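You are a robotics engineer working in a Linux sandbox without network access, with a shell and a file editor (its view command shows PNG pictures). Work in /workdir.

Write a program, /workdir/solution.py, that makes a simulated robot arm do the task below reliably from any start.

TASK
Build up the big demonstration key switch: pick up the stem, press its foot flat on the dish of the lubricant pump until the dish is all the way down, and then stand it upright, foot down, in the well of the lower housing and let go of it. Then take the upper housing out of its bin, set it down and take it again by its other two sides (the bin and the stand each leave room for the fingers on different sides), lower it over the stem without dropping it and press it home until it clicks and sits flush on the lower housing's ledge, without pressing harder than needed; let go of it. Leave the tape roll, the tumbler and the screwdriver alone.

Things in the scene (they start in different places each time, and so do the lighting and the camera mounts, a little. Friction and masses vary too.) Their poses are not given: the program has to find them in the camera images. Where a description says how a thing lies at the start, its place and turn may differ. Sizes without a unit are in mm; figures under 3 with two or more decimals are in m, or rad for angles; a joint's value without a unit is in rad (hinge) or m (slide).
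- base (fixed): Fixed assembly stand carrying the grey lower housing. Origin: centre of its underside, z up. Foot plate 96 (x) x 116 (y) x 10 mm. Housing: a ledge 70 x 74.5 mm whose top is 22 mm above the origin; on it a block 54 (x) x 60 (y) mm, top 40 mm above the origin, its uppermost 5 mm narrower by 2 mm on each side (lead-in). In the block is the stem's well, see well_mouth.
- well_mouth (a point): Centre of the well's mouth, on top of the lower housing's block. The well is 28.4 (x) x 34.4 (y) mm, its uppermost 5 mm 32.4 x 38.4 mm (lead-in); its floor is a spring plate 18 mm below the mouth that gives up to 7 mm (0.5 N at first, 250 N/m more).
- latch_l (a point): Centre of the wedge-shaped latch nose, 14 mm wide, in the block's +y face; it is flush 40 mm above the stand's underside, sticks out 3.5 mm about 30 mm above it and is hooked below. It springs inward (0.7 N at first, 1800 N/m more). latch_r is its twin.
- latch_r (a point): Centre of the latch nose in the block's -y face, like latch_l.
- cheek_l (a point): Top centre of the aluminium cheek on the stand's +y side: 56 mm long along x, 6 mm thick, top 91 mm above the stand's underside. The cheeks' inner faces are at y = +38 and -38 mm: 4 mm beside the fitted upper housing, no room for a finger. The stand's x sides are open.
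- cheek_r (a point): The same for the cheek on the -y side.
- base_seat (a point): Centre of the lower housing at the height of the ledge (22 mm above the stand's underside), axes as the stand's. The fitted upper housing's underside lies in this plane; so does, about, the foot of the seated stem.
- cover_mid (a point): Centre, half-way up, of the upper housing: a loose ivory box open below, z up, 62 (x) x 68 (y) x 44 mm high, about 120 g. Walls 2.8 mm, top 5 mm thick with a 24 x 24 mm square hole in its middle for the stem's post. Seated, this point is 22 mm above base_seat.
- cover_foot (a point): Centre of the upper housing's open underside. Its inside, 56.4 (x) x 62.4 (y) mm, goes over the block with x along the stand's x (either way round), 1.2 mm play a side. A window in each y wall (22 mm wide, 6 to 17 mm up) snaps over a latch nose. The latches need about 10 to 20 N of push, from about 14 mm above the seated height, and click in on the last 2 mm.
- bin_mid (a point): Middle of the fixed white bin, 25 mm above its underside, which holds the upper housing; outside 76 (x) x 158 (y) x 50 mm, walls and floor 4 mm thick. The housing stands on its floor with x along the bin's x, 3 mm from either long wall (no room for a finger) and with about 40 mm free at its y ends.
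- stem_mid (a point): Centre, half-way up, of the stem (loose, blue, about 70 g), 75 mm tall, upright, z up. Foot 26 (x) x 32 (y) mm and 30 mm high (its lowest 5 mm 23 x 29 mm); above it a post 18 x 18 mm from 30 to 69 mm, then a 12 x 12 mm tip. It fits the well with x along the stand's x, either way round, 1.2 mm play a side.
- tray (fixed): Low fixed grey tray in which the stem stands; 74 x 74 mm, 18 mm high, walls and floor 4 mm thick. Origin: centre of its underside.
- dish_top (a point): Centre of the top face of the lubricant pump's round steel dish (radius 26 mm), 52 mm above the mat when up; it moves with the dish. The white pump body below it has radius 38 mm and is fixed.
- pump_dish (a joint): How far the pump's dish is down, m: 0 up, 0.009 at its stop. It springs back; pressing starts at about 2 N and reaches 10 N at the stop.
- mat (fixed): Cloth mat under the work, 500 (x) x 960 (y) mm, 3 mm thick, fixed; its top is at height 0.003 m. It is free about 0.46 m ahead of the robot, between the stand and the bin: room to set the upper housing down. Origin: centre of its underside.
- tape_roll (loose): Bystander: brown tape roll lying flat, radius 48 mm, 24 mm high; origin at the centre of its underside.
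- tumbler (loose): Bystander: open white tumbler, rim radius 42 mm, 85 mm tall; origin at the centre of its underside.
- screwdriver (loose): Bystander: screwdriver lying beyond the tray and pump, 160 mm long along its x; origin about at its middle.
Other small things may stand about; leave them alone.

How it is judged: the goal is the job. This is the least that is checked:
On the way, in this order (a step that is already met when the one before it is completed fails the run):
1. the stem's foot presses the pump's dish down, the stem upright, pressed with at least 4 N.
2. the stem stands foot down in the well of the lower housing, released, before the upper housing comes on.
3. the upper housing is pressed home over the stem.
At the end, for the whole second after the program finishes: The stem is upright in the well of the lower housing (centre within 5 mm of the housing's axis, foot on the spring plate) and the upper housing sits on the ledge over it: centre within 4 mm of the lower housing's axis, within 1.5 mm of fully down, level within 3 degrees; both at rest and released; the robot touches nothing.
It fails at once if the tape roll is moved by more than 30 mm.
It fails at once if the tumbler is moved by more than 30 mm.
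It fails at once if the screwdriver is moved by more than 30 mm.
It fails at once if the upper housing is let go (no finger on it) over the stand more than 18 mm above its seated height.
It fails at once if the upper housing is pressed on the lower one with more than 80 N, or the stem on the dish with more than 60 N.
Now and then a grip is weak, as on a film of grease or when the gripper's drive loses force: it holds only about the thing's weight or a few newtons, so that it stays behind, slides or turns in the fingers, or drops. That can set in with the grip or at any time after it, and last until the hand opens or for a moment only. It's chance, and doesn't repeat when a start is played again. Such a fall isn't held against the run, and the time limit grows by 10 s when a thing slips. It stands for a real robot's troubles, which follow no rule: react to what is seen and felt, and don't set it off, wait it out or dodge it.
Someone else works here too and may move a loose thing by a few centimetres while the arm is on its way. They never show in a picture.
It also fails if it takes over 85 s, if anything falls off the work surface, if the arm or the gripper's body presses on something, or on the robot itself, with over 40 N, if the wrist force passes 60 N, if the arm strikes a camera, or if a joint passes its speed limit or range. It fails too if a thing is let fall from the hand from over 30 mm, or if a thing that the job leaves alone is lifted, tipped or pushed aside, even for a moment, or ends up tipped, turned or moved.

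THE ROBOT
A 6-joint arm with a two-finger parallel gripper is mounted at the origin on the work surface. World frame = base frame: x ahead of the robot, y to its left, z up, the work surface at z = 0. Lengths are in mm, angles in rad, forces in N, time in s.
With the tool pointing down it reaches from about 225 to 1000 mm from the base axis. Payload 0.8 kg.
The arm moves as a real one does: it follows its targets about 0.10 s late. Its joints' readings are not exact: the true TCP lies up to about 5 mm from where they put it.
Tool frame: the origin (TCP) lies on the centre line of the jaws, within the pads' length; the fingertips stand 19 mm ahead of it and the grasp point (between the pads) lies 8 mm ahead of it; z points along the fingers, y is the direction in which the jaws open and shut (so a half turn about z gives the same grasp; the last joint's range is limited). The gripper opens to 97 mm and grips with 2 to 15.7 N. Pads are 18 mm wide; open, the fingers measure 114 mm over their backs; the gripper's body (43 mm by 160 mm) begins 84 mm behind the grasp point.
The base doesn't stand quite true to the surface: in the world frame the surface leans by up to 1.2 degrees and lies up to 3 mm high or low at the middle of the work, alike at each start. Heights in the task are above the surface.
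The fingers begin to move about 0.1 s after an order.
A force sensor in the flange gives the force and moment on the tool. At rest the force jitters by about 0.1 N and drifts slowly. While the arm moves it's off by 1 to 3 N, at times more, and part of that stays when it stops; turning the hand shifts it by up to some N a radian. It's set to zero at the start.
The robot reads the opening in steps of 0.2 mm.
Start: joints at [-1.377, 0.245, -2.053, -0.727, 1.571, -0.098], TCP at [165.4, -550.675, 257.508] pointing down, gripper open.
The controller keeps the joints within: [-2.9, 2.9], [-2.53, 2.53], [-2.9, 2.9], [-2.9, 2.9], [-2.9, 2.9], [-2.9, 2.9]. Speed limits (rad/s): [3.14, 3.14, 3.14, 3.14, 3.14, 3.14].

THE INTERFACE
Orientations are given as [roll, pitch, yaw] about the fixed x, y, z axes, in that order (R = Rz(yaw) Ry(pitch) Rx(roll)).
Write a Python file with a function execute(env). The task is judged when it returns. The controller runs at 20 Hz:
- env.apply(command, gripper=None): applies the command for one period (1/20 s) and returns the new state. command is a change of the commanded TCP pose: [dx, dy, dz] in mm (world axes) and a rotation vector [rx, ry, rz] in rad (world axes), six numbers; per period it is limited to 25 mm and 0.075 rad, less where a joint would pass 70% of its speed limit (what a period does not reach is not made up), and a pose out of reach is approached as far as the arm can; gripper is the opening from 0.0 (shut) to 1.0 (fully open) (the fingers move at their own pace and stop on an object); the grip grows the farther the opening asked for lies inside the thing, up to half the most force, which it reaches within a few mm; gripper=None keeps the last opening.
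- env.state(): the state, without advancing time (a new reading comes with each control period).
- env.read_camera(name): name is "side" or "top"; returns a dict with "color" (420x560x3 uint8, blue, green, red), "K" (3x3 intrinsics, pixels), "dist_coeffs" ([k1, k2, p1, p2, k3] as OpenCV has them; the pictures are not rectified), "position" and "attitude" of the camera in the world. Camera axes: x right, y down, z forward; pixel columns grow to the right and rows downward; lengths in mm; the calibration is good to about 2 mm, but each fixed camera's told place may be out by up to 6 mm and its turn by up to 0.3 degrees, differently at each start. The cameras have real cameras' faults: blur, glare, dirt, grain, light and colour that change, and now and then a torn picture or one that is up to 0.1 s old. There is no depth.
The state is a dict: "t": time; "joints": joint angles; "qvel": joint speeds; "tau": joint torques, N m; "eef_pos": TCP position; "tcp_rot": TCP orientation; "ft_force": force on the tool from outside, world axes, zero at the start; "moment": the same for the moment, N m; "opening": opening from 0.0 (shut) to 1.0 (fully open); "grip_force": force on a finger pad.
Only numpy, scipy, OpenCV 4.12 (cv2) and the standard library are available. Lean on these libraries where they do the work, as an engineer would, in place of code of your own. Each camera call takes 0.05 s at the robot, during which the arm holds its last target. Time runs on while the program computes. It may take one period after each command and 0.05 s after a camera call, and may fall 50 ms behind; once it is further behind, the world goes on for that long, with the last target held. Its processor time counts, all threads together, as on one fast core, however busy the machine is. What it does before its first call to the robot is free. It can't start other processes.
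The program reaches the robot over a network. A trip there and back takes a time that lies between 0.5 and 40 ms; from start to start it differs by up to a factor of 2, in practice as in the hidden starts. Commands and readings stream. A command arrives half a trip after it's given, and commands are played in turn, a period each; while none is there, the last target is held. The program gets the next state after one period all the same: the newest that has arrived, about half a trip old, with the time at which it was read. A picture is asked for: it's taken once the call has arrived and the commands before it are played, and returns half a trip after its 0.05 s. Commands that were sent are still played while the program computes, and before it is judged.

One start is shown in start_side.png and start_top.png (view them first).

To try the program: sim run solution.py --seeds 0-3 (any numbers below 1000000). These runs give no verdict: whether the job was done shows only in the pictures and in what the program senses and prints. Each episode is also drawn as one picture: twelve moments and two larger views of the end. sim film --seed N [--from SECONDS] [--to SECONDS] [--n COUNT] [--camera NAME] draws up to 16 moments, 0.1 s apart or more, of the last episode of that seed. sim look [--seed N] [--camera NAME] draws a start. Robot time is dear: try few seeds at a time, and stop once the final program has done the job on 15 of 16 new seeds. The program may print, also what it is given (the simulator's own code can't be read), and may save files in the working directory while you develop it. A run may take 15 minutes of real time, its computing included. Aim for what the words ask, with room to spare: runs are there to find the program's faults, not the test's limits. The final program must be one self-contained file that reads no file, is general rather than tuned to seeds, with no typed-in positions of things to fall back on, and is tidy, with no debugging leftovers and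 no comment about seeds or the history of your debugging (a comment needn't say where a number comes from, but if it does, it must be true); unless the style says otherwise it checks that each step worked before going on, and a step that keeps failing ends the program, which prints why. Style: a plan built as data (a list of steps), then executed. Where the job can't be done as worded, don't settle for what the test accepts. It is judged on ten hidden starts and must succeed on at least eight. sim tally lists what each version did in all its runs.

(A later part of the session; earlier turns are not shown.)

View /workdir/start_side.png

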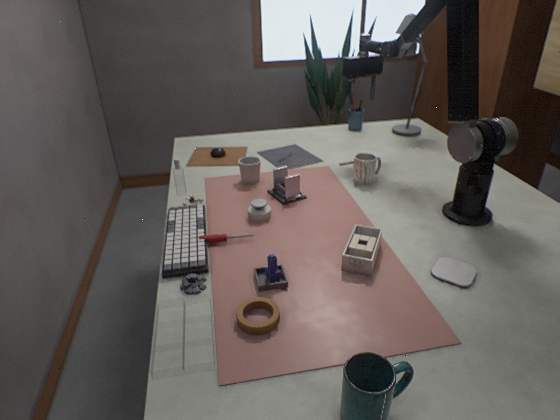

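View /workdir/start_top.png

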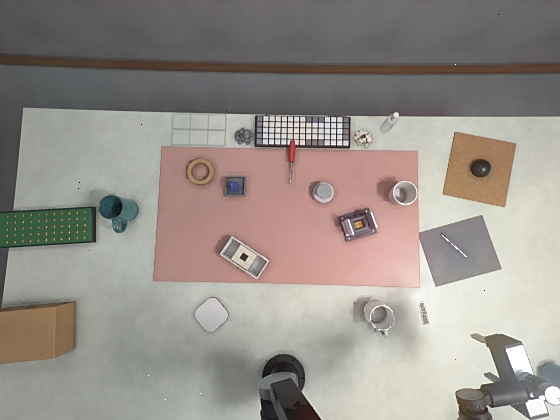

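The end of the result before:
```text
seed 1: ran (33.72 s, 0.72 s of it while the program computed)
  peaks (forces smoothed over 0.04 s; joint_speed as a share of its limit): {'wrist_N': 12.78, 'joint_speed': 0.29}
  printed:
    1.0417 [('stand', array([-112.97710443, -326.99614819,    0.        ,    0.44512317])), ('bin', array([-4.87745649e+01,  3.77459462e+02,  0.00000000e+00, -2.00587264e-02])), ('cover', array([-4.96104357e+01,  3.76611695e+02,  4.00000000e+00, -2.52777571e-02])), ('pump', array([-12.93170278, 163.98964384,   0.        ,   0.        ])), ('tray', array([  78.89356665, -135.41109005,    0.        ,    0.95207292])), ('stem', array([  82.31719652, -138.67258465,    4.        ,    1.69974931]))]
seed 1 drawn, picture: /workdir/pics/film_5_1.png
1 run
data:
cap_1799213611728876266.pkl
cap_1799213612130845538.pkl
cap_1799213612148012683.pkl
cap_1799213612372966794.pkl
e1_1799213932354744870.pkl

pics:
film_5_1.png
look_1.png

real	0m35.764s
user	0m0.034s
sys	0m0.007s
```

View /workdir/pics/film_5_1.png

```bash
cd /workdir; cat > dev/a1.py <<'E'
import sys;sys.path.insert(0,'dev')
from obj import *
import pickle,glob
np.set_printoptions(precision=2,suppress=True,linewidth=200)
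d=pickle.load(open(sorted(glob.glob('data/e1_*'))[-1],'rb'))
S=d['th'][0][1];Q=rot_z(S[3]);c0=np.r_[S[:2],19]
L=d['log']
for i,(tag,st,cmd,pos,f,rot) in enumerate(L):
    nxt=[l[0] for l in L[i:i+15]]
    if tag=='mv' and i%6: continue
    if tag=='go' and i%4: continue
    if tag in('z','+y','-y','wx+','wx-','wy+','wy-') and nxt[-1]==tag and i%5: continue
    print(tag,'%.2f'%st['t'],Q.T@(cmd-c0),Q.T@(pos-cmd),Q.T@f,np.round(Q.T@st['moment']*100,0),'%.1f %.1f'%(st['opening']*97,st['grip_force']))
rows=[]
for k,n in enumerate(('top','side')):
    cam=Camera(**d['c'][n]);r=[]
    for j,pp in enumerate(d['pics']):
        u=cam.project(np.r_[(S if j<2 else d['th'][5][1])[:2],150]).astype(int)
        r.append(cv2.resize(cv2.getRectSubPix(pp[k]['color'],(100,140),tuple(map(float,u))),None,fx=3.5,fy=3.5,interpolation=cv2.INTER_CUBIC))
    rows.append(np.hstack(r))
cv2.imwrite('/tmp/a.png',np.vstack(rows))
E
python3 dev/a1.py | cut -c1-120
```

View /tmp/a.png

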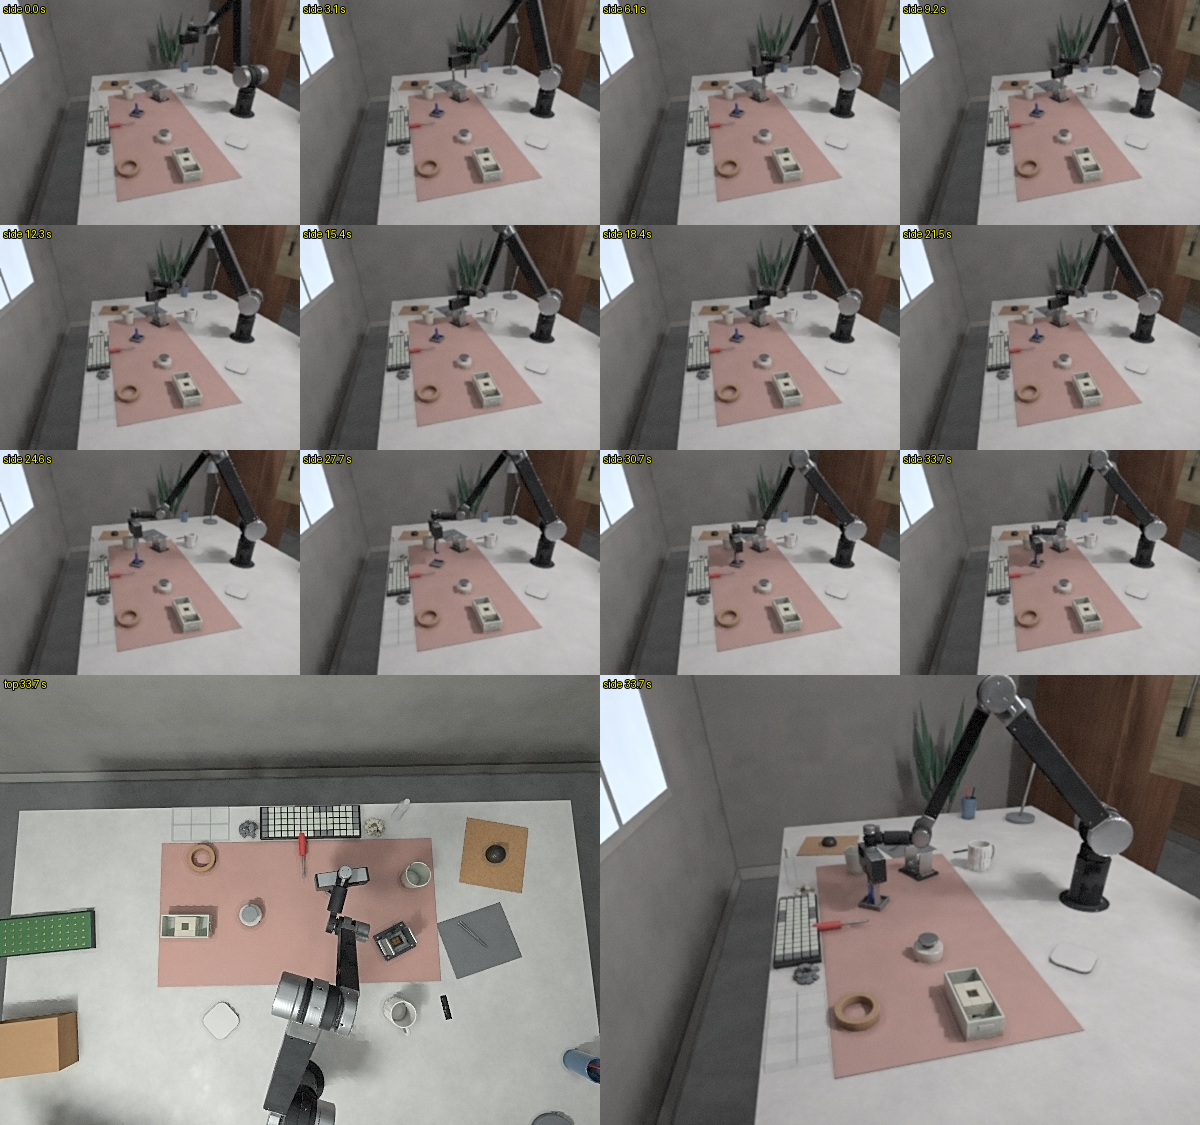

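```text
go 1.09 [-354.3   -76.69  236.87] [-1.16 -0.25  0.28] [-0.02  0.2   0.24] [-0.  0.  0.] 97.1 0.0
go 1.29 [-329.13  -71.24  230.7 ] [-16.7   -5.05   5.07] [-0.81  0.09  1.71] [-2.  5. -0.] 97.1 0.0
go 1.49 [-278.68  -60.32  218.33] [-25.73  -6.51   7.11] [-0.23  0.67  0.53] [ 0.  3. -0.] 97.1 0.0
go 1.69 [-213.06  -46.12  202.24] [-31.36  -7.8   10.39] [-0.37  0.03 -0.24] [-0.  1.  1.] 97.1 0.0
go 1.89 [-142.39  -30.82  184.91] [-32.48  -8.37  14.38] [-0.1   0.44  1.72] [ 0. -1.  1.] 97.1 0.0
go 2.09 [-76.78 -16.62 168.82] [-28.95  -7.58  13.4 ] [ 2.01 -0.01 -0.45] [-0. -2.  1.] 97.1 0.0
go 2.29 [-26.33  -5.7  156.46] [-22.2   -1.29   7.75] [3.18 0.77 0.69] [ 3. -4.  2.] 97.1 0.0
go 2.49 [ -1.16  -0.25 150.28] [-9.76  1.54  4.28] [ 2.24  1.29 -0.3 ] [ 2. -5.  2.] 97.1 0.0
go 2.69 [  0.  -0. 150.] [-0.57  0.96  1.48] [ 1.2   0.52 -0.09] [-0. -2.  2.] 97.1 0.0
go 2.89 [  0.  -0. 150.] [-0.27  0.02  1.13] [ 0.97  0.86 -0.03] [ 0. -2.  1.] 97.1 0.0
close 3.20 [  0.  -0. 150.] [-0.18 -0.37  0.8 ] [ 1.37  1.02 -0.01] [ 0. -1.  1.] 97.1 0.0
close 3.25 [  0.  -0. 150.] [-0.17 -0.4   0.79] [ 1.49  0.94 -0.16] [ 0. -1.  1.] 97.1 0.0
close 3.30 [  0.  -0. 150.] [-0.16 -0.41  0.78] [0.74 0.77 0.06] [-0. -2.  1.] 93.8 0.0
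close 3.35 [  0.  -0. 150.] [-0.16 -0.42  0.78] [0.92 0.69 0.16] [ 1. -1.  1.] 87.9 0.0
close 3.40 [  0.  -0. 150.] [-0.15 -0.44  0.78] [1.13 1.03 0.32] [-0. -2.  1.] 81.0 0.0
close 3.45 [  0.  -0. 150.] [-0.15 -0.44  0.78] [ 1.12  1.33 -0.01] [-0. -1.  1.] 73.7 0.0
close 3.50 [  0.  -0. 150.] [-0.15 -0.44  0.78] [ 1.27  1.18 -0.09] [-0. -1.  1.] 66.2 0.0
close 3.55 [  0.  -0. 150.] [-0.15 -0.45  0.78] [1.44 1.11 0.07] [ 0. -1.  1.] 58.9 0.0
close 3.60 [  0.  -0. 150.] [-0.14 -0.45  0.78] [ 1.26  1.04 -0.24] [ 0. -1.  1.] 51.4 0.0
close 3.65 [  0.  -0. 150.] [-0.14 -0.46  0.78] [ 1.11  1.08 -0.12] [-0. -1.  1.] 43.9 0.0
close 3.70 [  0.  -0. 150.] [-0.14 -0.46  0.78] [ 1.17  0.93 -0.08] [ 0. -1.  1.] 36.6 0.0
close 3.75 [  0.  -0. 150.] [-0.14 -0.45  0.78] [ 1.39  0.97 -0.14] [-0. -1.  1.] 29.2 0.0
close 3.80 [  0.  -0. 150.] [-0.14 -0.46  0.79] [ 1.33  1.01 -0.12] [ 0. -2.  1.] 21.7 0.0
close 3.85 [  0.  -0. 150.] [-0.14 -0.46  0.78] [ 1.32  1.17 -0.06] [ 1. -1.  2.] 14.2 0.0
close 3.90 [  0.  -0. 150.] [-0.14 -0.46  0.78] [ 1.09  1.24 -0.  ] [ 0. -2.  1.] 6.9 0.0
close 3.95 [  0.  -0. 150.] [-0.14 -0.46  0.78] [ 1.26  0.94 -0.06] [ 1. -2.  1.] 2.3 0.0
close 4.00 [  0.  -0. 150.] [-0.14 -0.46  0.78] [ 1.3   1.19 -0.06] [ 1. -2.  1.] 0.8 0.0
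close 4.05 [  0.  -0. 150.] [-0.14 -0.46  0.78] [ 1.09  1.23 -0.22] [ 0. -2.  1.] 0.6 0.0
close 4.10 [  0.  -0. 150.] [-0.14 -0.46  0.78] [ 1.05  1.18 -0.37] [ 1. -2.  1.] 0.6 0.0
close 4.15 [  0.  -0. 150.] [-0.14 -0.46  0.78] [ 1.3   1.04 -0.2 ] [ 1. -1.  1.] 0.6 0.0
close 4.20 [  0.  -0. 150.] [-0.14 -0.46  0.79] [ 1.17  1.08 -0.19] [ 1. -1.  2.] 0.6 0.0
close 4.25 [  0.  -0. 150.] [-0.14 -0.46  0.79] [ 1.16  1.08 -0.26] [ 1. -1.  1.] 0.6 0.0
close 4.30 [  0.  -0. 150.] [-0.14 -0.46  0.77] [ 1.01  1.29 -0.14] [ 1. -1.  1.] 0.6 0.0
close 4.35 [  0.  -0. 150.] [-0.14 -0.46  0.78] [1.06 1.44 0.02] [ 1. -1.  1.] 0.6 0.0
close 4.40 [  0.  -0. 150.] [-0.14 -0.46  0.79] [ 1.12  1.06 -0.1 ] [ 1. -1.  1.] 0.6 0.0
mv 4.61 [  0.     4.26 145.32] [ 0.08 -5.24  5.76] [1.14 0.74 0.49] [-0. -1.  1.] 0.6 0.0
mv 4.91 [  0.    36.74 109.68] [  1.05 -13.83  13.62] [ 0.85  0.21 -0.61] [ 1. -1.  1.] 0.6 0.0
z 5.06 [  0.  41. 105.] [ 0.61 -4.72  3.53] [ 0.55  1.27 -0.44] [ 3. -1.  1.] 0.6 0.0
z 5.31 [  0.  41. 105.] [ 0.25 -1.96  1.26] [1.57 0.75 0.53] [-1. -1.  2.] 0.6 0.0
z 5.56 [  0.   41.  102.5] [-0.03 -1.1   2.65] [2.01 0.03 0.55] [-1. -1.  2.] 0.6 0.0
z 5.81 [  0.  41. 100.] [-0.18 -0.61  1.84] [0.97 0.08 0.08] [-1. -1.  2.] 0.6 0.0
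z 6.06 [ 0.  41.  97.5] [-0.21 -0.52  1.68] [1.38 0.17 0.35] [-1. -1.  1.] 0.6 0.0
z 6.16 [ 0.  41.  96.5] [-0.21 -0.52  1.67] [ 1.52  0.55 -0.18] [-0. -1.  1.] 0.6 0.0
z 6.21 [ 0. 41. 96.] [-0.14 -0.48  1.66] [1.09 0.94 0.36] [-0. -2.  1.] 0.6 0.0
z 6.26 [ 0.  41.  95.5] [-0.14 -0.47  1.66] [1.18 1.16 0.21] [-0. -1.  2.] 0.6 0.0
z 6.31 [ 0. 41. 95.] [-0.15 -0.47  1.65] [1.09 0.75 0.01] [-1. -1.  1.] 0.6 0.0
z 6.36 [ 0.  41.  94.5] [-0.14 -0.47  1.65] [ 1.12  0.98 -0.16] [-0. -1.  1.] 0.6 0.0
z 6.41 [ 0. 41. 94.] [-0.11 -0.53  1.83] [-1.47  5.53  8.85] [86. 41.  2.] 0.6 4.2
z 6.46 [ 0. 41. 94.] [-0.12 -0.52  1.79] [-2.35  7.48 12.24] [119.  57.   2.] 0.6 6.0
z 6.51 [ 0. 41. 94.] [-0.12 -0.5   1.8 ] [-1.52  6.42 11.28] [108.  52.   2.] 0.6 5.5
z 6.56 [ 0. 41. 94.] [-0.12 -0.5   1.8 ] [-1.59  6.21 10.96] [108.  51.   3.] 0.6 5.4
z 6.61 [ 0. 41. 94.] [-0.12 -0.5   1.8 ] [-1.54  6.53 10.75] [107.  51.   2.] 0.6 5.3
z 6.66 [ 0. 41. 94.] [-0.13 -0.5   1.8 ] [-1.71  6.49 10.61] [107.  51.   2.] 0.6 5.3
z 6.71 [ 0. 41. 94.] [-0.13 -0.5   1.8 ] [-1.59  6.57 10.73] [106.  51.   2.] 0.6 5.3
z 6.76 [ 0. 41. 94.] [-0.12 -0.5   1.8 ] [-1.56  6.6  10.8 ] [106.  50.   3.] 0.6 5.3
z 6.81 [ 0. 41. 94.] [-0.13 -0.5   1.8 ] [-1.35  6.55 10.58] [107.  50.   3.] 0.6 5.3
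mv 7.01 [  0.    41.   104.75] [-0.79  0.95 -8.79] [ 1.31 -0.37  0.44] [-10.  -6.   2.] 0.6 0.4
mv 7.31 [  0.    21.76 105.2 ] [ 1.74 11.44  1.61] [0.48 0.69 0.57] [ 1. -2.  1.] 0.6 0.0
mv 7.61 [-0.   17.   89.84] [ 1.38 -1.31 11.78] [ 1.22  0.83 -0.33] [ 0. -1.  2.] 0.6 0.0
+y 7.81 [-0. 17. 80.] [ 1.03 -2.41  2.94] [1.29 0.93 0.37] [ 0. -1.  2.] 0.6 0.0
+y 8.06 [-0. 17. 80.] [ 0.18 -0.89  0.08] [1.39 0.56 0.47] [-1. -2.  2.] 0.6 0.0
+y 8.31 [-0.  19.5 80. ] [-0.72 -1.35 -1.02] [1.17 0.48 0.39] [-0. -1.  2.] 0.6 0.0
+y 8.56 [-0. 22. 80.] [-1.65 -1.7  -0.98] [ 1.2   0.37 -0.08] [-0. -1.  2.] 0.6 0.0
+y 8.71 [-0.  23.5 80. ] [-1.95 -2.23  0.15] [ 1.19  0.03 -0.19] [-1. -1.  2.] 0.6 0.0
+y 8.76 [-0. 24. 80.] [-1.76 -2.17  0.35] [ 1.65  0.32 -0.17] [ 1. -1.  2.] 0.6 0.0
+y 8.81 [-0.  24.5 80. ] [-1.47 -2.04  0.49] [1.64 0.41 0.03] [ 0. -1.  1.] 0.6 0.0
+y 8.86 [-0. 25. 80.] [-1.37 -2.31  0.75] [ 0.54 -2.41 -1.29] [-53.   5.   5.] 0.6 1.3
+y 8.91 [-0.  25.5 80. ] [-1.27 -2.76  1.01] [ 0.05 -4.01 -2.88] [-85.  11.   6.] 0.6 2.2
+y 8.96 [-0. 26. 80.] [-1.2  -3.23  1.24] [ 0.02 -5.65 -4.27] [-123.   12.    9.] 0.6 3.2
+y 9.01 [-0. 26. 80.] [-1.16 -3.21  1.44] [ 0.27 -7.17 -5.23] [-147.   11.   10.] 0.6 3.8
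+y 9.06 [-0. 26. 80.] [-1.13 -3.19  1.55] [ 0.42 -7.59 -5.28] [-152.   12.   11.] 0.6 3.9
+y 9.11 [-0. 26. 80.] [-1.12 -3.2   1.59] [ 0.44 -7.89 -5.21] [-151.   12.   11.] 0.6 3.9
+y 9.16 [-0. 26. 80.] [-1.12 -3.19  1.58] [ 0.47 -7.72 -5.13] [-152.   12.   11.] 0.6 3.9
+y 9.21 [-0. 26. 80.] [-1.13 -3.19  1.58] [ 0.24 -7.67 -5.22] [-152.   11.   10.] 0.6 3.9
+y 9.26 [-0. 26. 80.] [-1.13 -3.19  1.58] [ 0.42 -7.59 -5.07] [-151.   11.   11.] 0.6 3.9
+y 9.31 [-0. 26. 80.] [-1.13 -3.19  1.58] [ 0.47 -7.58 -5.27] [-151.   11.   10.] 0.6 3.9
+y 9.36 [-0. 26. 80.] [-1.12 -3.2   1.59] [ 0.37 -7.74 -5.35] [-152.   12.   11.] 0.6 3.9
mv 9.41 [-0.   24.53 80.  ] [-1.13 -1.72  1.58] [ 0.54 -7.59 -4.93] [-151.   12.   11.] 0.6 3.9
mv 9.71 [ -0.   -11.57  80.  ] [ 1.77 14.07  3.41] [1.93 1.02 0.81] [-0. -2.  2.] 0.6 0.0
-y 10.06 [  0. -17.  80.] [ 0.06 -0.03  0.95] [ 1.45  0.54 -0.23] [ 0. -2.  2.] 0.6 0.0
-y 10.31 [  0. -19.  80.] [-0.15  0.75  0.87] [ 1.79  0.28 -0.16] [-0. -1.  3.] 0.6 0.0
-y 10.56 [  0.  -21.5  80. ] [-0.16  0.47  0.72] [ 1.56  0.69 -0.4 ] [ 0. -2.  2.] 0.6 0.0
-y 10.81 [  0. -24.  80.] [-0.13  0.42  0.77] [ 1.44  0.67 -0.18] [-0. -2.  3.] 0.6 0.0
-y 11.06 [  0.  -26.5  80. ] [-0.12  0.42  0.78] [ 1.53  1.04 -0.11] [ 1. -2.  2.] 0.6 0.0
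-y 11.31 [  0. -29.  80.] [-0.11  0.42  0.78] [ 1.33  0.67 -0.23] [-0. -1.  2.] 0.6 0.0
-y 11.56 [  0.  -31.5  80. ] [-0.11  0.42  0.78] [ 1.55  0.52 -0.06] [ 0. -1.  3.] 0.6 0.0
-y 11.81 [  0. -34.  80.] [-0.11  0.43  0.78] [ 1.1   0.72 -0.57] [ 1. -1.  1.] 0.6 0.0
-y 11.86 [  0.  -34.5  80. ] [-0.1   0.42  0.78] [0.99 0.45 0.02] [ 0. -1.  1.] 0.6 0.0
-y 11.91 [  0. -35.  80.] [-0.1   0.43  0.78] [ 1.4   0.63 -0.05] [ 0. -2.  2.] 0.6 0.0
-y 11.96 [  0.  -35.5  80. ] [-0.08  0.72  0.64] [1.25 2.67 1.75] [43.  3.  3.] 0.6 1.3
-y 12.01 [  0. -36.  80.] [-0.05  1.19  0.45] [1.1  3.59 2.27] [65.  4.  4.] 0.6 1.9
-y 12.06 [  0.  -36.5  80. ] [-0.02  1.66  0.27] [0.8  5.76 3.64] [94.  8.  4.] 0.6 2.7
-y 12.11 [  0.  -36.5  80. ] [0.02 1.64 0.1 ] [0.35 7.08 4.17] [121.  12.   5.] 0.6 3.5
-y 12.16 [  0.  -36.5  80. ] [ 0.03  1.63 -0.01] [0.74 7.41 4.54] [125.  12.   5.] 0.6 3.6
-y 12.21 [  0.  -36.5  80. ] [ 0.04  1.63 -0.05] [0.56 7.63 4.52] [125.  11.   5.] 0.6 3.6
-y 12.26 [  0.  -36.5  80. ] [ 0.04  1.63 -0.04] [0.62 7.61 4.66] [124.  11.   4.] 0.6 3.6
-y 12.31 [  0.  -36.5  80. ] [ 0.04  1.63 -0.05] [0.63 7.57 4.5 ] [125.  11.   5.] 0.6 3.6
-y 12.36 [  0.  -36.5  80. ] [ 0.04  1.63 -0.04] [0.75 7.61 4.57] [125.  11.   5.] 0.6 3.6
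-y 12.41 [  0.  -36.5  80. ] [ 0.03  1.63 -0.05] [0.42 7.45 4.67] [124.  11.   5.] 0.6 3.6
-y 12.46 [  0.  -36.5  80. ] [ 0.04  1.63 -0.05] [0.35 7.38 4.61] [124.  12.   4.] 0.6 3.6
mv 12.71 [  0.   -11.55  80.  ] [ -1.43 -17.43  -1.31] [ 0.68 -1.05  1.18] [-4. -1.  2.] 0.6 0.0
mv 13.01 [ 0.    0.   79.16] [-0.82 -1.21  0.95] [ 0.92 -0.58  0.46] [ 0. -2.  2.] 0.6 0.0
mv 13.31 [ 0.    0.   73.24] [ 0.35 -1.75  7.05] [1.86 0.63 0.24] [-0. -2.  2.] 0.6 0.0
mv 13.61 [ 0.   0.  63.5] [-0.01 -0.65  4.67] [ 1.35  0.04 -0.04] [ 0. -1.  2.] 0.6 0.0
mv 13.91 [ 0.    0.   52.12] [-0.07 -0.45  4.16] [ 1.35  0.23 -0.18] [ 0. -1.  1.] 0.6 0.0
mv 14.21 [ 0.    0.   41.29] [-0.06 -0.4   3.7 ] [1.71 0.39 0.7 ] [-0. -1.  2.] 0.6 0.0
mv 14.51 [ 0.    0.   33.19] [-0.05 -0.38  2.69] [ 1.67  1.   -0.46] [-0. -2.  2.] 0.6 0.0
mv 14.81 [ 0.  0. 30.] [-0.04 -0.36  1.05] [ 1.52  0.26 -0.11] [-0. -1.  2.] 0.6 0.0
wx+ 15.06 [ 0.  0. 30.] [-0.02 -0.39  0.76] [1.67 0.62 0.01] [-0. -1.  2.] 0.6 0.0
wx+ 15.31 [ 2. -0. 30.] [-1.58 -0.16  0.77] [ 1.31  0.84 -0.3 ] [ 0. -2.  2.] 0.6 0.0
wx+ 15.56 [ 4.5 -0.  30. ] [-2.    1.53 -0.15] [ 1.12  0.05 -0.29] [-3. -2.  2.] 0.6 0.1
wx+ 15.81 [ 7. -0. 30.] [-1.75  0.87  0.03] [ 1.48  0.74 -0.65] [ 0. -1.  2.] 0.6 0.0
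wx+ 15.86 [ 7.5 -0.  30. ] [-1.57  0.55  0.22] [ 0.46  0.93 -0.31] [-0. -1.  1.] 0.6 0.0
wx+ 15.91 [ 8. -0. 30.] [-1.44  0.28  0.37] [ 1.01  1.11 -0.56] [ 0. -2.  1.] 0.6 0.0
wx+ 15.96 [ 8.5 -0.  30. ] [-1.36  0.08  0.48] [0.72 0.76 0.14] [ 1. -1.  1.] 0.6 0.0
wx+ 16.01 [ 9. -0. 30.] [-1.73  0.05  0.43] [-3.2   0.98  1.98] [12. 68.  5.] 0.6 1.9
wx+ 16.06 [ 9.5 -0.  30. ] [-2.21  0.04  0.39] [-4.28  1.26  2.14] [20. 86.  6.] 0.6 2.4
wx+ 16.11 [ 9.5 -0.  30. ] [-2.19  0.    0.35] [-5.89  1.5   3.14] [ 27. 110.   8.] 0.6 3.1
wx+ 16.16 [ 9.5 -0.  30. ] [-2.18 -0.02  0.32] [-5.7  1.9  3.1] [ 30. 116.   7.] 0.6 3.3
wx+ 16.21 [ 9.5 -0.  30. ] [-2.18 -0.02  0.32] [-5.94  1.84  3.39] [ 31. 116.   7.] 0.6 3.3
wx+ 16.26 [ 9.5 -0.  30. ] [-2.18 -0.02  0.32] [-5.84  1.9   3.65] [ 31. 115.   7.] 0.6 3.3
wx+ 16.31 [ 9.5 -0.  30. ] [-2.19 -0.01  0.31] [-5.9   1.99  3.6 ] [ 31. 115.   8.] 0.6 3.3
wx+ 16.36 [ 9.5 -0.  30. ] [-2.18 -0.01  0.32] [-5.82  1.96  3.47] [ 31. 116.   7.] 0.6 3.3
wx+ 16.41 [ 9.5 -0.  30. ] [-2.18 -0.02  0.32] [-5.98  2.    3.85] [ 31. 115.   8.] 0.6 3.3
wx+ 16.46 [ 9.5 -0.  30. ] [-2.18 -0.01  0.32] [-5.98  1.89  3.52] [ 31. 116.   7.] 0.6 3.3
mv 16.61 [ 3.34  0.   30.  ] [ 3.98 -0.02  0.32] [-5.82  2.07  3.58] [ 31. 115.   7.] 0.6 3.3
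wx- 16.81 [ 0.  0. 30.] [ 4.34 -1.81  0.7 ] [ 1.1   0.72 -0.16] [-0. -1.  1.] 0.6 0.0
wx- 17.06 [-0.5  0.  30. ] [ 1.51 -0.28 -0.55] [1.37 0.25 0.22] [-1. -2.  2.] 0.6 0.0
wx- 17.31 [-3.  0. 30.] [ 0.69  0.07 -1.14] [ 1.91  0.14 -0.62] [-0. -2.  3.] 0.6 0.0
wx- 17.36 [-3.5  0.  30. ] [ 0.64 -0.04 -0.79] [ 1.97 -0.1  -0.75] [-0. -2.  3.] 0.6 0.0
wx- 17.41 [-4.  0. 30.] [ 0.65 -0.19 -0.37] [ 1.39  0.26 -0.54] [ 0. -2.  2.] 0.6 0.0
wx- 17.46 [-4.5  0.  30. ] [ 0.71 -0.28 -0.03] [ 2.49  0.29 -0.17] [ -1. -15.   3.] 0.6 0.4
wx- 17.51 [-5.  0. 30.] [ 1.15 -0.25  0.25] [ 3.88  0.12 -1.69] [ -2. -42.   3.] 0.6 1.1
wx- 17.56 [-5.5  0.  30. ] [ 1.61 -0.22  0.46] [ 5.    0.41 -2.01] [ -3. -67.   2.] 0.6 1.7
wx- 17.61 [-6.  0. 30.] [ 2.07 -0.19  0.6 ] [ 6.33  0.37 -2.46] [ -8. -94.   4.] 0.6 2.4
wx- 17.66 [-6.  0. 30.] [ 2.03 -0.16  0.72] [ 7.71  0.02 -3.48] [ -11. -123.    3.] 0.4 3.2
wx- 17.71 [-6.  0. 30.] [ 2.02 -0.14  0.79] [ 8.24  0.08 -3.67] [ -11. -126.    3.] 0.4 3.3
wx- 17.76 [-6.  0. 30.] [ 2.02 -0.14  0.81] [ 8.42  0.01 -3.75] [ -13. -127.    3.] 0.4 3.3
wx- 17.81 [-6.  0. 30.] [ 2.02 -0.13  0.8 ] [ 8.33  0.   -3.48] [ -13. -127.    3.] 0.4 3.3
wx- 17.86 [-6.  0. 30.] [ 2.02 -0.14  0.81] [ 8.43  0.13 -3.69] [ -13. -127.    3.] 0.4 3.3
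wx- 17.91 [-6.  0. 30.] [ 2.02 -0.14  0.81] [ 8.42 -0.01 -3.57] [ -13. -127.    2.] 0.4 3.3
wx- 17.96 [-6.  0. 30.] [ 2.02 -0.13  0.81] [ 8.34  0.17 -4.01] [ -13. -127.    3.] 0.4 3.3
wx- 18.01 [-6.  0. 30.] [ 2.02 -0.14  0.81] [ 8.4   0.13 -3.65] [ -12. -126.    3.] 0.4 3.3
mv 18.11 [-3.  0. 30.] [-0.98 -0.13  0.8 ] [ 8.45  0.14 -3.62] [ -12. -127.    3.] 0.4 3.3
wy+ 18.31 [ 0.  0. 30.] [-3.85  0.23  0.69] [ 3.61 -0.77  0.18] [-16. -38.   4.] 0.6 1.0
wy+ 18.56 [-0.   0.5 30. ] [-2.55 -0.31  0.77] [ 0.92  0.17 -0.31] [-0. -1.  2.] 0.6 0.0
wy+ 18.81 [-0.  3. 30.] [-0.37 -1.95  0.9 ] [ 1.58  0.11 -0.45] [ 0. -3.  3.] 0.6 0.0
wy+ 18.86 [-0.   3.5 30. ] [-0.01 -2.44  1.03] [1.29 0.06 0.13] [ 0. -2.  2.] 0.6 0.0
wy+ 18.91 [-0.  4. 30.] [ 0.36 -3.06  1.25] [ 1.23 -0.39 -0.28] [-0. -1.  2.] 0.6 0.0
wy+ 18.96 [-0.   4.5 30. ] [ 0.68 -3.63  1.42] [ 1.34 -0.35 -0.13] [-0. -1.  2.] 0.6 0.0
wy+ 19.01 [-0.  5. 30.] [ 0.9  -4.05  1.51] [ 1.05 -0.35  0.16] [-1. -2.  2.] 0.6 0.0
wy+ 19.06 [-0.   5.5 30. ] [ 0.81 -3.83  1.28] [ 1.75 -2.3  -0.56] [-56. -20.   4.] 0.6 1.7
wy+ 19.11 [-0.  6. 30.] [ 0.79 -4.28  1.41] [ 1.66 -5.46 -2.99] [-102.  -18.    6.] 0.6 2.6
wy+ 19.16 [-0.  6. 30.] [ 0.76 -4.25  1.47] [ 2.15 -7.34 -3.86] [-140.  -27.    7.] 0.6 3.6
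wy+ 19.21 [-0.  6. 30.] [ 0.75 -4.23  1.5 ] [ 2.49 -7.69 -4.41] [-150.  -30.    6.] 0.6 3.9
wy+ 19.26 [-0.  6. 30.] [ 0.75 -4.23  1.5 ] [ 2.33 -7.97 -4.45] [-150.  -30.    7.] 0.6 3.9
wy+ 19.31 [-0.  6. 30.] [ 0.75 -4.24  1.51] [ 2.66 -8.04 -4.36] [-150.  -30.    6.] 0.6 3.9
wy+ 19.36 [-0.  6. 30.] [ 0.75 -4.24  1.5 ] [ 2.46 -7.64 -4.56] [-150.  -30.    7.] 0.6 3.9
wy+ 19.41 [-0.  6. 30.] [ 0.75 -4.23  1.51] [ 2.68 -7.69 -4.47] [-150.  -30.    6.] 0.6 3.9
wy+ 19.46 [-0.  6. 30.] [ 0.75 -4.23  1.51] [ 2.71 -7.83 -4.49] [-149.  -30.    7.] 0.6 3.9
wy+ 19.51 [-0.  6. 30.] [ 0.75 -4.23  1.5 ] [ 2.65 -7.87 -4.42] [-151.  -30.    7.] 0.6 3.9
mv 19.61 [-0.  3. 30.] [ 0.74 -1.23  1.5 ] [ 2.47 -7.79 -4.44] [-150.  -29.    7.] 0.6 3.9
wy- 19.81 [ 0.  0. 30.] [0.84 1.65 1.23] [ 0.84 -3.47  1.28] [-53.   4.   4.] 0.6 1.5
wy- 20.06 [ 0.  -0.5 30. ] [0.93 2.08 0.97] [ 0.53 -0.6   0.19] [-17.   3.   3.] 0.6 0.5
wy- 20.31 [ 0. -3. 30.] [0.69 1.22 2.02] [ 1.48  0.58 -0.93] [ 1. -2.  3.] 0.6 0.0
wy- 20.56 [ 0.  -5.5 30. ] [0.06 0.23 2.04] [ 1.33  0.14 -0.01] [-0. -2.  2.] 0.6 0.0
wy- 20.81 [ 0. -8. 30.] [-0.12  0.41  0.96] [0.92 0.1  0.35] [-1. -1.  1.] 0.6 0.0
wy- 21.06 [  0.  -10.5  30. ] [-0.1   0.43  0.8 ] [1.17 0.32 0.17] [-1. -1.  1.] 0.6 0.0
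wy- 21.31 [  0. -13.  30.] [-0.08  0.44  0.78] [ 1.57  0.74 -0.06] [ 1. -2.  3.] 0.6 0.0
< truncated lines 170-175 >
...] [1.08 4.68 2.66] [74.  1.  4.] 0.6 2.1
wy- 21.66 [  0. -16.  30.] [-0.07  1.58  0.12] [1.14 6.33 3.18] [101.   2.   4.] 0.6 2.8
wy- 21.71 [  0. -16.  30.] [-0.06  1.56  0.01] [0.83 6.79 3.51] [110.   3.   3.] 0.6 3.0
wy- 21.76 [  0. -16.  30.] [-0.06  1.56 -0.03] [0.98 7.02 3.76] [111.   3.   4.] 0.6 3.1
wy- 21.81 [  0. -16.  30.] [-0.06  1.56 -0.03] [0.95 6.53 3.78] [111.   3.   4.] 0.6 3.1
wy- 21.86 [  0. -16.  30.] [-0.05  1.56 -0.03] [1.05 7.11 3.83] [111.   3.   4.] 0.6 3.1
wy- 21.91 [  0. -16.  30.] [-0.05  1.56 -0.02] [0.93 6.74 3.48] [111.   4.   5.] 0.6 3.1
wy- 21.96 [  0. -16.  30.] [-0.05  1.56 -0.02] [1.01 6.79 3.68] [111.   4.   4.] 0.6 3.1
wy- 22.01 [  0. -16.  30.] [-0.06  1.56 -0.03] [1.2  6.76 3.63] [111.   4.   4.] 0.6 3.1
mv 22.31 [ 0.  0. 30.] [-1.71 -8.79 -1.5 ] [ 1.89 -0.27 -0.78] [ 1. -1.  2.] 0.6 0.0
mv 22.61 [ 0.  0. 80.] [ -1.85  -0.04 -23.92] [ 2.02 -0.19 -0.19] [-0. -3.  1.] 0.6 0.0
mv 22.91 [  0.   0. 130.] [-2.17  1.43 -8.31] [2.24 0.31 0.33] [ 1. -2.  2.] 0.6 0.0
go 23.11 [ 15.27   5.1  128.87] [-11.38  -2.62   1.36] [ 0.19  0.57 -1.87] [-1.  3.  2.] 9.6 0.0
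go 23.31 [ 54.39  18.15 125.98] [-20.73  -6.89   5.24] [1.97 0.62 0.65] [-0.  0.  4.] 38.6 0.0
go 23.51 [107.32  35.81 122.08] [-26.31  -8.83   5.63] [ 4.14  0.24 -1.2 ] [ 1. -2.  6.] 57.6 0.0
go 23.71 [164.01  54.73 117.89] [-26.89  -9.1    5.77] [ 4.37  2.93 -0.74] [ 2. -4.  9.] 58.1 0.0
go 23.91 [214.43  71.56 114.17] [-22.82  -7.72   5.53] [4.94 5.74 0.11] [ 3. -5. 13.] 58.1 0.0
go 24.11 [248.53  82.94 111.65] [-14.11  -4.73   4.9 ] [6.42 7.14 0.28] [ 4. -8. 16.] 58.1 0.0
go 24.31 [257.35  85.89 111.  ] [-1.77 -0.54  3.73] [6.53 6.76 0.07] [ 5. -7. 15.] 58.1 0.0
go 24.61 [257.35  85.89 110.24] [-0.28 -0.17  2.19] [6.42 7.38 0.16] [ 4. -5. 16.] 58.1 0.0
go 24.81 [257.35  85.89  94.97] [ 0.84 -1.16 10.89] [6.88 7.41 0.35] [ 4. -4. 16.] 58.1 0.0
go 25.01 [257.35  85.89  68.5 ] [ 2.36 -2.65 15.33] [6.81 6.24 0.19] [ 3. -4. 16.] 58.1 0.0
go 25.21 [257.35  85.89  42.03] [ 0.34 -0.98 11.64] [6.19 7.46 0.52] [ 3. -4. 16.] 58.1 0.0
go 25.41 [257.35  85.89  26.76] [-0.33 -0.5   4.91] [6.13 7.04 0.25] [ 2. -4. 16.] 58.1 0.0
go 25.61 [257.35  85.89  26.  ] [-0.3  -0.55  0.26] [6.46 7.47 0.3 ] [ 3. -5. 16.] 58.1 0.0
grip 25.82 [257.35  85.89  26.  ] [-0.29 -0.56  0.28] [ 6.27  7.46 -0.02] [ 4. -5. 16.] 58.1 0.0
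grip 25.87 [257.35  85.89  26.  ] [-0.3  -0.56  0.27] [ 6.32  7.76 -0.13] [ 4. -4. 16.] 58.1 0.0
grip 25.92 [257.35  85.89  26.  ] [-0.29 -0.55  0.27] [ 6.41  7.45 -0.07] [ 4. -4. 16.] 55.1 0.0
grip 25.97 [257.35  85.89  26.  ] [-0.29 -0.56  0.27] [6.47 7.62 0.11] [ 3. -4. 16.] 48.9 0.0
grip 26.02 [257.35  85.89  26.  ] [-0.3  -0.56  0.27] [ 6.35  7.59 -0.23] [ 4. -4. 16.] 42.0 0.0
grip 26.07 [257.35  85.89  26.  ] [-0.26 -0.54  0.28] [ 6.5   7.04 -0.03] [ 1. -4. 16.] 34.9 0.1
grip 26.12 [257.35  85.89  26.  ] [-0.28 -0.51  0.25] [ 6.08  7.11 -0.61] [ 0. -3. 16.] 32.2 7.8
grip 26.17 [257.35  85.89  26.  ] [-0.27 -0.51  0.26] [ 5.95  7.44 -0.49] [ 1. -2. 16.] 32.2 7.8
grip 26.22 [257.35  85.89  26.  ] [-0.27 -0.51  0.26] [ 6.09  7.3  -0.57] [ 2. -2. 16.] 32.2 7.8
grip 26.27 [257.35  85.89  26.  ] [-0.28 -0.51  0.25] [ 6.07  7.28 -0.53] [ 1. -3. 16.] 32.2 7.8
grip 26.32 [257.35  85.89  26.  ] [-0.27 -0.52  0.26] [ 6.07  7.26 -0.49] [ 1. -2. 16.] 32.2 7.8
grip 26.37 [257.35  85.89  26.  ] [-0.27 -0.52  0.26] [ 6.11  7.43 -0.5 ] [ 1. -3. 16.] 32.2 7.8
grip 26.42 [257.35  85.89  26.  ] [-0.27 -0.51  0.26] [ 5.86  7.35 -0.62] [ 1. -2. 15.] 32.2 7.8
grip 26.47 [257.35  85.89  26.  ] [-0.27 -0.51  0.26] [ 6.05  7.49 -0.7 ] [ 2. -3. 16.] 32.2 7.8
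grip 26.52 [257.35  85.89  26.  ] [-0.27 -0.51  0.25] [ 6.21  7.43 -0.49] [ 2. -2. 15.] 32.2 7.8
grip 26.57 [257.35  85.89  26.  ] [-0.27 -0.51  0.25] [ 6.18  7.43 -0.65] [ 2. -3. 16.] 32.2 7.8
grip 26.62 [257.35  85.89  26.  ] [-0.27 -0.52  0.26] [ 6.17  7.31 -0.67] [ 2. -3. 16.] 32.2 7.8
grip 26.67 [257.35  85.89  26.  ] [-0.27 -0.51  0.26] [ 6.03  7.25 -0.36] [ 2. -3. 16.] 32.2 7.8
grip 26.72 [257.35  85.89  26.  ] [-0.28 -0.52  0.26] [ 6.15  7.44 -0.77] [ 2. -3. 16.] 32.2 7.8
grip 26.77 [257.35  85.89  26.  ] [-0.28 -0.52  0.25] [ 5.98  7.33 -0.5 ] [ 2. -3. 16.] 32.2 7.8
grip 26.82 [257.35  85.89  26.  ] [-0.28 -0.51  0.26] [ 6.09  7.18 -0.63] [ 2. -3. 16.] 32.2 7.8
grip 26.87 [257.35  85.89  26.  ] [-0.27 -0.5   0.25] [ 6.04  7.12 -0.54] [ 1. -3. 16.] 32.2 7.8
grip 26.92 [257.35  85.89  26.  ] [-0.28 -0.51  0.25] [ 6.02  7.35 -0.51] [ 1. -2. 16.] 32.2 7.8
grip 26.97 [257.35  85.89  26.  ] [-0.27 -0.51  0.25] [ 5.85  7.43 -0.65] [ 2. -3. 15.] 32.2 7.8
grip 27.02 [257.35  85.89  26.  ] [-0.27 -0.51  0.25] [ 6.03  7.46 -0.55] [ 2. -3. 15.] 32.2 7.8
lift 27.07 [257.35  85.89  27.86] [-0.27 -0.52 -1.6 ] [ 6.01  7.14 -0.44] [ 2. -2. 15.] 32.2 7.8
lift 27.12 [257.35  85.89  32.97] [-0.29 -0.49 -6.65] [ 6.1   7.41 -1.48] [ 4. -5. 16.] 32.2 7.8
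lift 27.17 [257.35  85.89  40.61] [ -0.88   0.06 -13.03] [ 5.9   7.4  -1.94] [ 3. -4. 15.] 32.2 7.8
lift 27.22 [257.35  85.89  50.04] [ -1.55   0.71 -18.3 ] [ 6.26  7.25 -1.85] [ 5. -3. 15.] 32.2 7.8
lift 27.27 [257.35  85.89  60.56] [ -1.7    0.89 -21.13] [ 5.89  7.66 -1.8 ] [ 4. -4. 16.] 32.2 7.8
lift 27.32 [257.35  85.89  71.44] [ -1.89   1.13 -22.34] [ 6.21  6.91 -0.1 ] [ 2. -5. 15.] 32.2 7.8
lift 27.37 [257.35  85.89  81.96] [ -2.35   1.61 -22.45] [ 5.51  7.18 -0.84] [ 3. -4. 16.] 32.2 7.8
lift 27.42 [257.35  85.89  91.39] [ -3.04   2.32 -21.53] [ 6.43  7.28 -0.05] [ 3. -6. 16.] 32.2 7.8
lift 27.47 [257.35  85.89  99.03] [ -3.66   2.95 -19.31] [ 5.41  7.59 -2.08] [ 6. -2. 15.] 32.2 7.8
lift 27.52 [257.35  85.89 104.14] [ -3.64   2.99 -15.17] [5.92 6.95 0.48] [ 4. -4. 16.] 32.2 7.8
lift 27.57 [257.35  85.89 106.  ] [-3.3   2.73 -9.36] [ 5.9   7.82 -0.44] [ 5. -3. 17.] 32.2 7.8
lift 27.62 [257.35  85.89 106.  ] [-2.69  2.2  -3.99] [6.37 7.74 0.27] [ 4. -3. 16.] 32.2 7.8
lift 27.67 [257.35  85.89 106.  ] [-2.02  1.6  -1.24] [ 6.26  6.94 -0.03] [ 3. -5. 16.] 32.2 7.8
lift 27.72 [257.35  85.89 106.  ] [-1.67  1.28 -0.65] [ 6.42  7.55 -1.07] [ 2. -6. 17.] 32.2 7.8
lift 27.77 [257.35  85.89 106.  ] [-1.53  1.15 -0.51] [ 6.05  7.8  -0.96] [ 4. -4. 16.] 32.2 7.8
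lift 27.82 [257.35  85.89 106.  ] [-1.3   0.95 -0.29] [ 6.07  7.72 -0.74] [ 3. -4. 16.] 32.2 7.8
lift 27.87 [257.35  85.89 106.  ] [-1.04  0.71 -0.02] [ 6.06  7.97 -1.39] [ 4. -4. 17.] 32.2 7.8
lift 27.92 [257.35  85.89 106.  ] [-0.77  0.47  0.25] [ 6.01  7.86 -1.51] [ 4. -4. 17.] 32.2 7.8
lift 27.97 [257.35  85.89 106.  ] [-0.56  0.27  0.47] [ 6.25  7.98 -1.37] [ 4. -3. 16.] 32.2 7.8
lift 28.02 [257.35  85.89 106.  ] [-0.4   0.12  0.63] [ 6.21  7.76 -0.95] [ 4. -4. 17.] 32.2 7.8
lift 28.07 [257.35  85.89 106.  ] [-0.29  0.02  0.74] [ 6.28  7.41 -1.09] [ 4. -3. 16.] 32.2 7.8
lift 28.23 [257.35  85.89 104.32] [-0.09 -0.16  2.62] [ 6.55  7.35 -1.27] [ 4. -3. 16.] 32.2 7.8
lift 28.27 [257.35  85.89  99.73] [-0.09 -0.16  7.22] [ 6.41  7.2  -1.43] [ 4. -4. 16.] 32.2 7.8
lift 28.32 [257.35  85.89  92.85] [ 0.54 -0.73 13.88] [ 6.09  6.82 -0.47] [ 5. -2. 16.] 32.2 7.8
lift 28.38 [257.35  85.89  84.36] [ 1.74 -1.85 19.82] [5.48 6.98 0.  ] [ 4. -3. 16.] 32.2 7.8
lift 28.43 [257.35  85.89  74.9 ] [ 2.8  -2.85 23.39] [5.54 6.79 0.44] [ 4. -4. 16.] 32.2 7.8
lift 28.48 [257.35  85.89  65.1 ] [ 3.68 -3.73 25.06] [7.01 6.72 0.8 ] [ 2. -5. 16.] 32.2 7.8
lift 28.52 [257.35  85.89  55.64] [ 3.98 -4.07 24.93] [6.35 6.69 0.68] [ 3. -4. 16.] 32.2 7.8
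lift 28.57 [257.35  85.89  47.15] [ 3.82 -3.98 23.22] [5.88 6.69 0.  ] [ 3. -4. 16.] 32.2 7.8
lift 28.62 [257.35  85.89  40.27] [ 3.53 -3.77 20.23] [ 5.02  7.12 -1.51] [ 4. -4. 16.] 32.2 7.8
lift 28.68 [257.35  85.89  35.68] [ 3.22 -3.56 16.07] [ 5.75  7.27 -1.38] [ 4. -4. 16.] 32.2 7.8
lift 28.73 [257.35  85.89  34.  ] [ 2.82 -3.23 10.61] [ 5.52  7.79 -0.86] [ 3. -5. 16.] 32.2 7.8
down 28.77 [257.35  85.89  34.  ] [ 2.1  -2.6   5.46] [ 6.62  7.01 -0.52] [ 3. -4. 16.] 32.2 7.8
down 28.82 [257.35  85.89  34.  ] [ 1.43 -2.    2.8 ] [ 6.16  8.02 -1.69] [ 5. -3. 16.] 32.2 7.8
down 28.88 [257.35  85.89  34.  ] [ 1.14 -1.74  2.16] [ 6.09  7.99 -1.2 ] [ 4. -3. 17.] 32.2 7.8
down 28.93 [257.35  85.89  34.  ] [ 1.08 -1.68  2.15] [ 6.18  7.94 -1.06] [ 4. -4. 17.] 32.2 7.8
down 28.98 [257.35  85.89  34.  ] [ 0.93 -1.54  2.03] [ 6.53  7.82 -0.84] [ 4. -4. 16.] 32.2 7.8
down 29.02 [257.35  85.89  34.  ] [ 0.73 -1.37  1.88] [ 6.78  7.9  -0.74] [ 4. -4. 18.] 32.2 7.8
down 29.07 [257.35  85.89  33.5 ] [ 0.54 -1.19  2.22] [ 6.57  7.66 -0.73] [ 3. -4. 17.] 32.2 7.8
down 29.12 [257.35  85.89  33.  ] [ 0.44 -1.1   2.65] [ 6.94  8.03 -1.07] [ 4. -4. 18.] 32.2 7.8
down 29.18 [257.35  85.89  32.5 ] [ 0.44 -1.09  3.14] [ 6.5   7.95 -0.58] [ 5. -3. 17.] 32.2 7.8
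down 29.23 [257.35  85.89  32.  ] [ 0.41 -1.07  3.22] [ 6.21  8.24 -1.  ] [ 3. -4. 17.] 32.2 7.8
down 29.27 [257.35  85.89  31.5 ] [ 0.29 -0.96  2.95] [ 6.11  7.79 -0.67] [ 3. -5. 17.] 32.2 7.8
down 29.32 [257.35  85.89  31.  ] [ 0.15 -0.84  2.61] [ 5.11  7.2  -1.09] [ 3. -3. 15.] 32.2 7.8
down 29.38 [257.35  85.89  30.5 ] [ 0.03 -0.74  2.31] [ 6.24  8.1  -0.43] [ 3. -4. 16.] 32.2 7.8
down 29.43 [257.35  85.89  30.  ] [-0.04 -0.67  2.09] [ 6.    7.52 -0.62] [ 3. -5. 16.] 32.2 7.8
down 29.48 [257.35  85.89  29.5 ] [-0.09 -0.63  1.93] [ 6.16  7.81 -0.78] [ 4. -4. 16.] 32.2 7.8
down 29.52 [257.35  85.89  29.  ] [-0.12 -0.61  1.84] [ 6.21  7.6  -0.58] [ 2. -5. 16.] 32.2 7.8
down 29.57 [257.35  85.89  28.5 ] [-0.14 -0.6   1.78] [ 6.72  7.32 -0.48] [ 3. -5. 16.] 32.2 7.8
down 29.62 [257.35  85.89  28.  ] [-0.02 -0.42  1.74] [ 6.28  7.17 -0.73] [ 3. -4. 16.] 32.2 7.8
down 29.68 [257.35  85.89  27.5 ] [ 0.08 -0.26  1.71] [ 6.6   7.36 -0.93] [ 4. -4. 16.] 32.2 7.8
down 29.73 [257.35  85.89  27.  ] [ 0.14 -0.17  1.69] [ 6.09  7.4  -0.72] [ 3. -4. 15.] 32.2 7.8
down 29.77 [257.35  85.89  26.5 ] [ 0.15 -0.15  1.68] [ 5.34  7.79 -0.87] [ 4. -3. 16.] 32.2 7.8
down 29.82 [257.35  85.89  26.  ] [ 0.14 -0.15  1.67] [ 5.95  7.19 -0.94] [ 3. -4. 15.] 32.2 7.8
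down 29.88 [257.35  85.89  25.5 ] [ 0.14 -0.15  1.67] [ 6.02  7.4  -0.97] [ 3. -4. 16.] 32.2 7.8
down 29.93 [257.35  85.89  25.  ] [ 0.13 -0.15  1.66] [ 6.04  7.29 -0.62] [ 3. -5. 16.] 32.2 7.8
down 29.98 [257.35  85.89  24.5 ] [ 0.17 -0.17  1.72] [5.06 9.03 3.24] [23. 13. 16.] 32.2 7.8
down 30.02 [257.35  85.89  24.  ] [ 0.42 -0.4   2.22] [4.78 8.07 4.55] [23. 17. 16.] 32.2 7.8
down 30.07 [257.35  85.89  23.5 ] [ 0.56 -0.53  2.68] [4.89 8.46 6.39] [24. 17. 14.] 32.0 7.8
down 30.12 [257.35  85.89  23.  ] [ 0.7  -0.66  3.08] [4.45 9.22 7.97] [30. 23. 14.] 32.0 7.9
down 30.18 [257.35  85.89  22.5 ] [ 0.83 -0.73  3.42] [4.49 9.87 8.38] [38. 22. 14.] 32.0 7.9
down 30.23 [257.35  85.89  22.  ] [ 0.94 -0.77  3.65] [5.57 9.7  8.23] [41. 11. 15.] 32.0 7.9
down 30.27 [257.35  85.89  21.5 ] [ 1.03 -0.82  3.82] [6.08 9.89 8.3 ] [43. -1. 14.] 32.0 7.9
down 30.32 [257.35  85.89  21.  ] [ 1.1  -0.84  3.91] [ 6.32 10.12  8.22] [44. -9. 14.] 32.0 7.9
down 30.38 [257.35  85.89  20.5 ] [ 1.13 -0.86  3.97] [7.11 9.98 8.85] [ 43. -14.  14.] 32.0 7.9
down 30.43 [257.35  85.89  20.  ] [ 1.15 -0.86  3.99] [7.73 9.56 8.41] [ 43. -16.  15.] 32.0 7.9
down 30.48 [257.35  85.89  19.5 ] [ 1.16 -0.87  4.01] [ 7.74 10.13  8.71] [ 43. -17.  15.] 32.0 7.9
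down 30.52 [257.35  85.89  19.  ] [ 1.16 -0.87  4.02] [7.35 9.89 8.48] [ 42. -19.  15.] 32.0 7.9
down 30.57 [257.35  85.89  18.5 ] [ 1.15 -0.87  4.01] [7.59 9.58 8.24] [ 42. -18.  15.] 32.0 7.9
down 30.62 [257.35  85.89  18.  ] [ 1.15 -0.88  4.02] [7.15 9.57 8.61] [ 42. -18.  14.] 32.0 7.9
down 30.68 [257.35  85.89  17.5 ] [ 1.14 -0.87  4.01] [7.2  9.99 8.51] [ 41. -18.  14.] 32.0 7.9
down 30.73 [257.35  85.89  17.  ] [ 1.14 -0.87  4.01] [ 7.19 10.05  8.49] [ 41. -19.  15.] 32.0 7.9
down 30.77 [257.35  85.89  16.5 ] [ 1.13 -0.87  4.  ] [ 6.54 10.27  8.55] [ 40. -18.  15.] 32.0 7.9
down 30.82 [257.35  85.89  16.  ] [ 1.12 -0.87  4.01] [7.32 9.48 8.5 ] [ 39. -19.  14.] 32.0 7.9
down 30.88 [257.35  85.89  15.5 ] [ 1.12 -0.86  4.  ] [7.03 9.55 8.65] [ 38. -18.  14.] 32.0 7.9
down 30.93 [257.35  85.89  15.  ] [ 1.11 -0.86  3.99] [7.26 9.17 8.35] [ 38. -18.  14.] 32.0 7.9
down 30.98 [257.35  85.89  14.5 ] [ 1.09 -0.87  3.99] [7.26 9.14 8.41] [ 36. -18.  14.] 32.0 7.9
down 31.02 [257.35  85.89  14.  ] [ 1.08 -0.86  3.99] [6.67 9.23 7.91] [ 36. -17.  14.] 32.0 7.8
down 31.07 [257.35  85.89  14.  ] [ 1.06 -0.85  3.48] [7.23 9.26 8.19] [ 34. -18.  14.] 32.0 7.8
down 31.12 [257.35  85.89  14.  ] [ 1.05 -0.85  3.13] [7.02 9.11 8.31] [ 31. -20.  14.] 32.0 7.8
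down 31.18 [257.35  85.89  14.  ] [ 1.04 -0.84  2.99] [6.95 9.48 8.46] [ 31. -19.  14.] 32.0 7.8
down 31.23 [257.35  85.89  14.  ] [ 1.03 -0.84  2.97] [6.89 9.32 8.72] [ 33. -16.  14.] 32.0 7.8
down 31.27 [257.35  85.89  14.  ] [ 1.03 -0.84  2.96] [6.58 9.06 8.64] [ 32. -16.  14.] 32.0 7.8
down 31.32 [257.35  85.89  14.  ] [ 1.04 -0.84  2.97] [6.68 9.6  8.53] [ 33. -16.  14.] 32.0 7.8
down 31.38 [257.35  85.89  14.  ] [ 1.03 -0.84  2.96] [6.67 9.36 8.44] [ 33. -15.  15.] 32.0 7.8
down 31.43 [257.35  85.89  14.  ] [ 1.03 -0.84  2.97] [6.79 9.43 8.62] [ 32. -16.  14.] 32.0 7.8
open 31.48 [257.35  85.89  14.  ] [ 1.03 -0.84  2.97] [6.81 9.46 8.6 ] [ 32. -16.  14.] 32.0 7.8
open 31.52 [257.35  85.89  14.  ] [ 1.03 -0.84  2.97] [6.77 9.45 8.52] [ 32. -16.  14.] 32.0 7.8
open 31.57 [257.35  85.89  14.  ] [ 0.64 -0.66  2.24] [6.11 7.35 0.95] [ 1. -7. 17.] 35.3 0.0
open 31.62 [257.35  85.89  14.  ] [ 0.42 -0.51  1.48] [6.05 7.45 0.34] [ 1. -5. 17.] 41.3 0.0
open 31.68 [257.35  85.89  14.  ] [ 0.29 -0.41  0.99] [ 6.11  7.78 -0.21] [ 2. -4. 17.] 48.2 0.0
open 31.73 [257.35  85.89  14.  ] [0.55 0.13 0.7 ] [ 7.98 11.83  1.94] [ 91. -63.  14.] 55.5 2.8
open 31.77 [257.35  85.89  14.  ] [0.99 0.75 0.65] [8.11 9.79 0.95] [ 50. -45.  15.] 57.8 7.3
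open 31.82 [257.35  85.89  14.  ] [0.99 0.75 0.66] [ 8.   10.02  0.97] [ 53. -49.  15.] 57.8 7.3
open 31.88 [257.35  85.89  14.  ] [0.97 0.75 0.65] [ 8.86 10.1   1.31] [ 52. -66.  15.] 57.8 7.5
open 31.93 [257.35  85.89  14.  ] [0.97 0.75 0.65] [9.47 9.93 0.99] [ 56. -75.  15.] 57.8 7.6
open 31.98 [257.35  85.89  14.  ] [0.96 0.75 0.65] [10.16 10.4   1.68] [ 57. -86.  15.] 57.8 7.7
open 32.02 [257.35  85.89  14.  ] [0.94 0.75 0.64] [10.67 10.39  1.39] [ 59. -95.  14.] 57.8 7.9
open 32.08 [257.35  85.89  14.  ] [0.94 0.75 0.64] [10.55 10.49  1.61] [ 59. -95.  16.] 57.8 7.9
open 32.12 [257.35  85.89  14.  ] [0.94 0.75 0.64] [10.68 10.18  1.66] [ 59. -95.  15.] 57.8 7.9
open 32.17 [257.35  85.89  14.  ] [0.94 0.75 0.64] [10.6  10.44  1.51] [ 60. -95.  15.] 57.8 7.9
open 32.23 [257.35  85.89  14.  ] [0.95 0.75 0.64] [10.55 10.27  1.67] [ 59. -95.  15.] 57.8 7.9
open 32.27 [257.35  85.89  14.  ] [0.95 0.75 0.64] [10.64 10.28  1.79] [ 59. -95.  15.] 57.8 7.9
open 32.33 [257.35  85.89  14.  ] [0.94 0.75 0.64] [10.24 10.31  1.78] [ 59. -95.  15.] 57.8 7.9
open 32.38 [257.35  85.89  14.  ] [0.94 0.75 0.64] [10.79 10.44  1.6 ] [ 59. -95.  15.] 57.8 7.9
open 32.42 [257.35  85.89  14.  ] [0.94 0.74 0.64] [10.63 10.36  1.55] [ 60. -95.  15.] 57.8 7.9
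```

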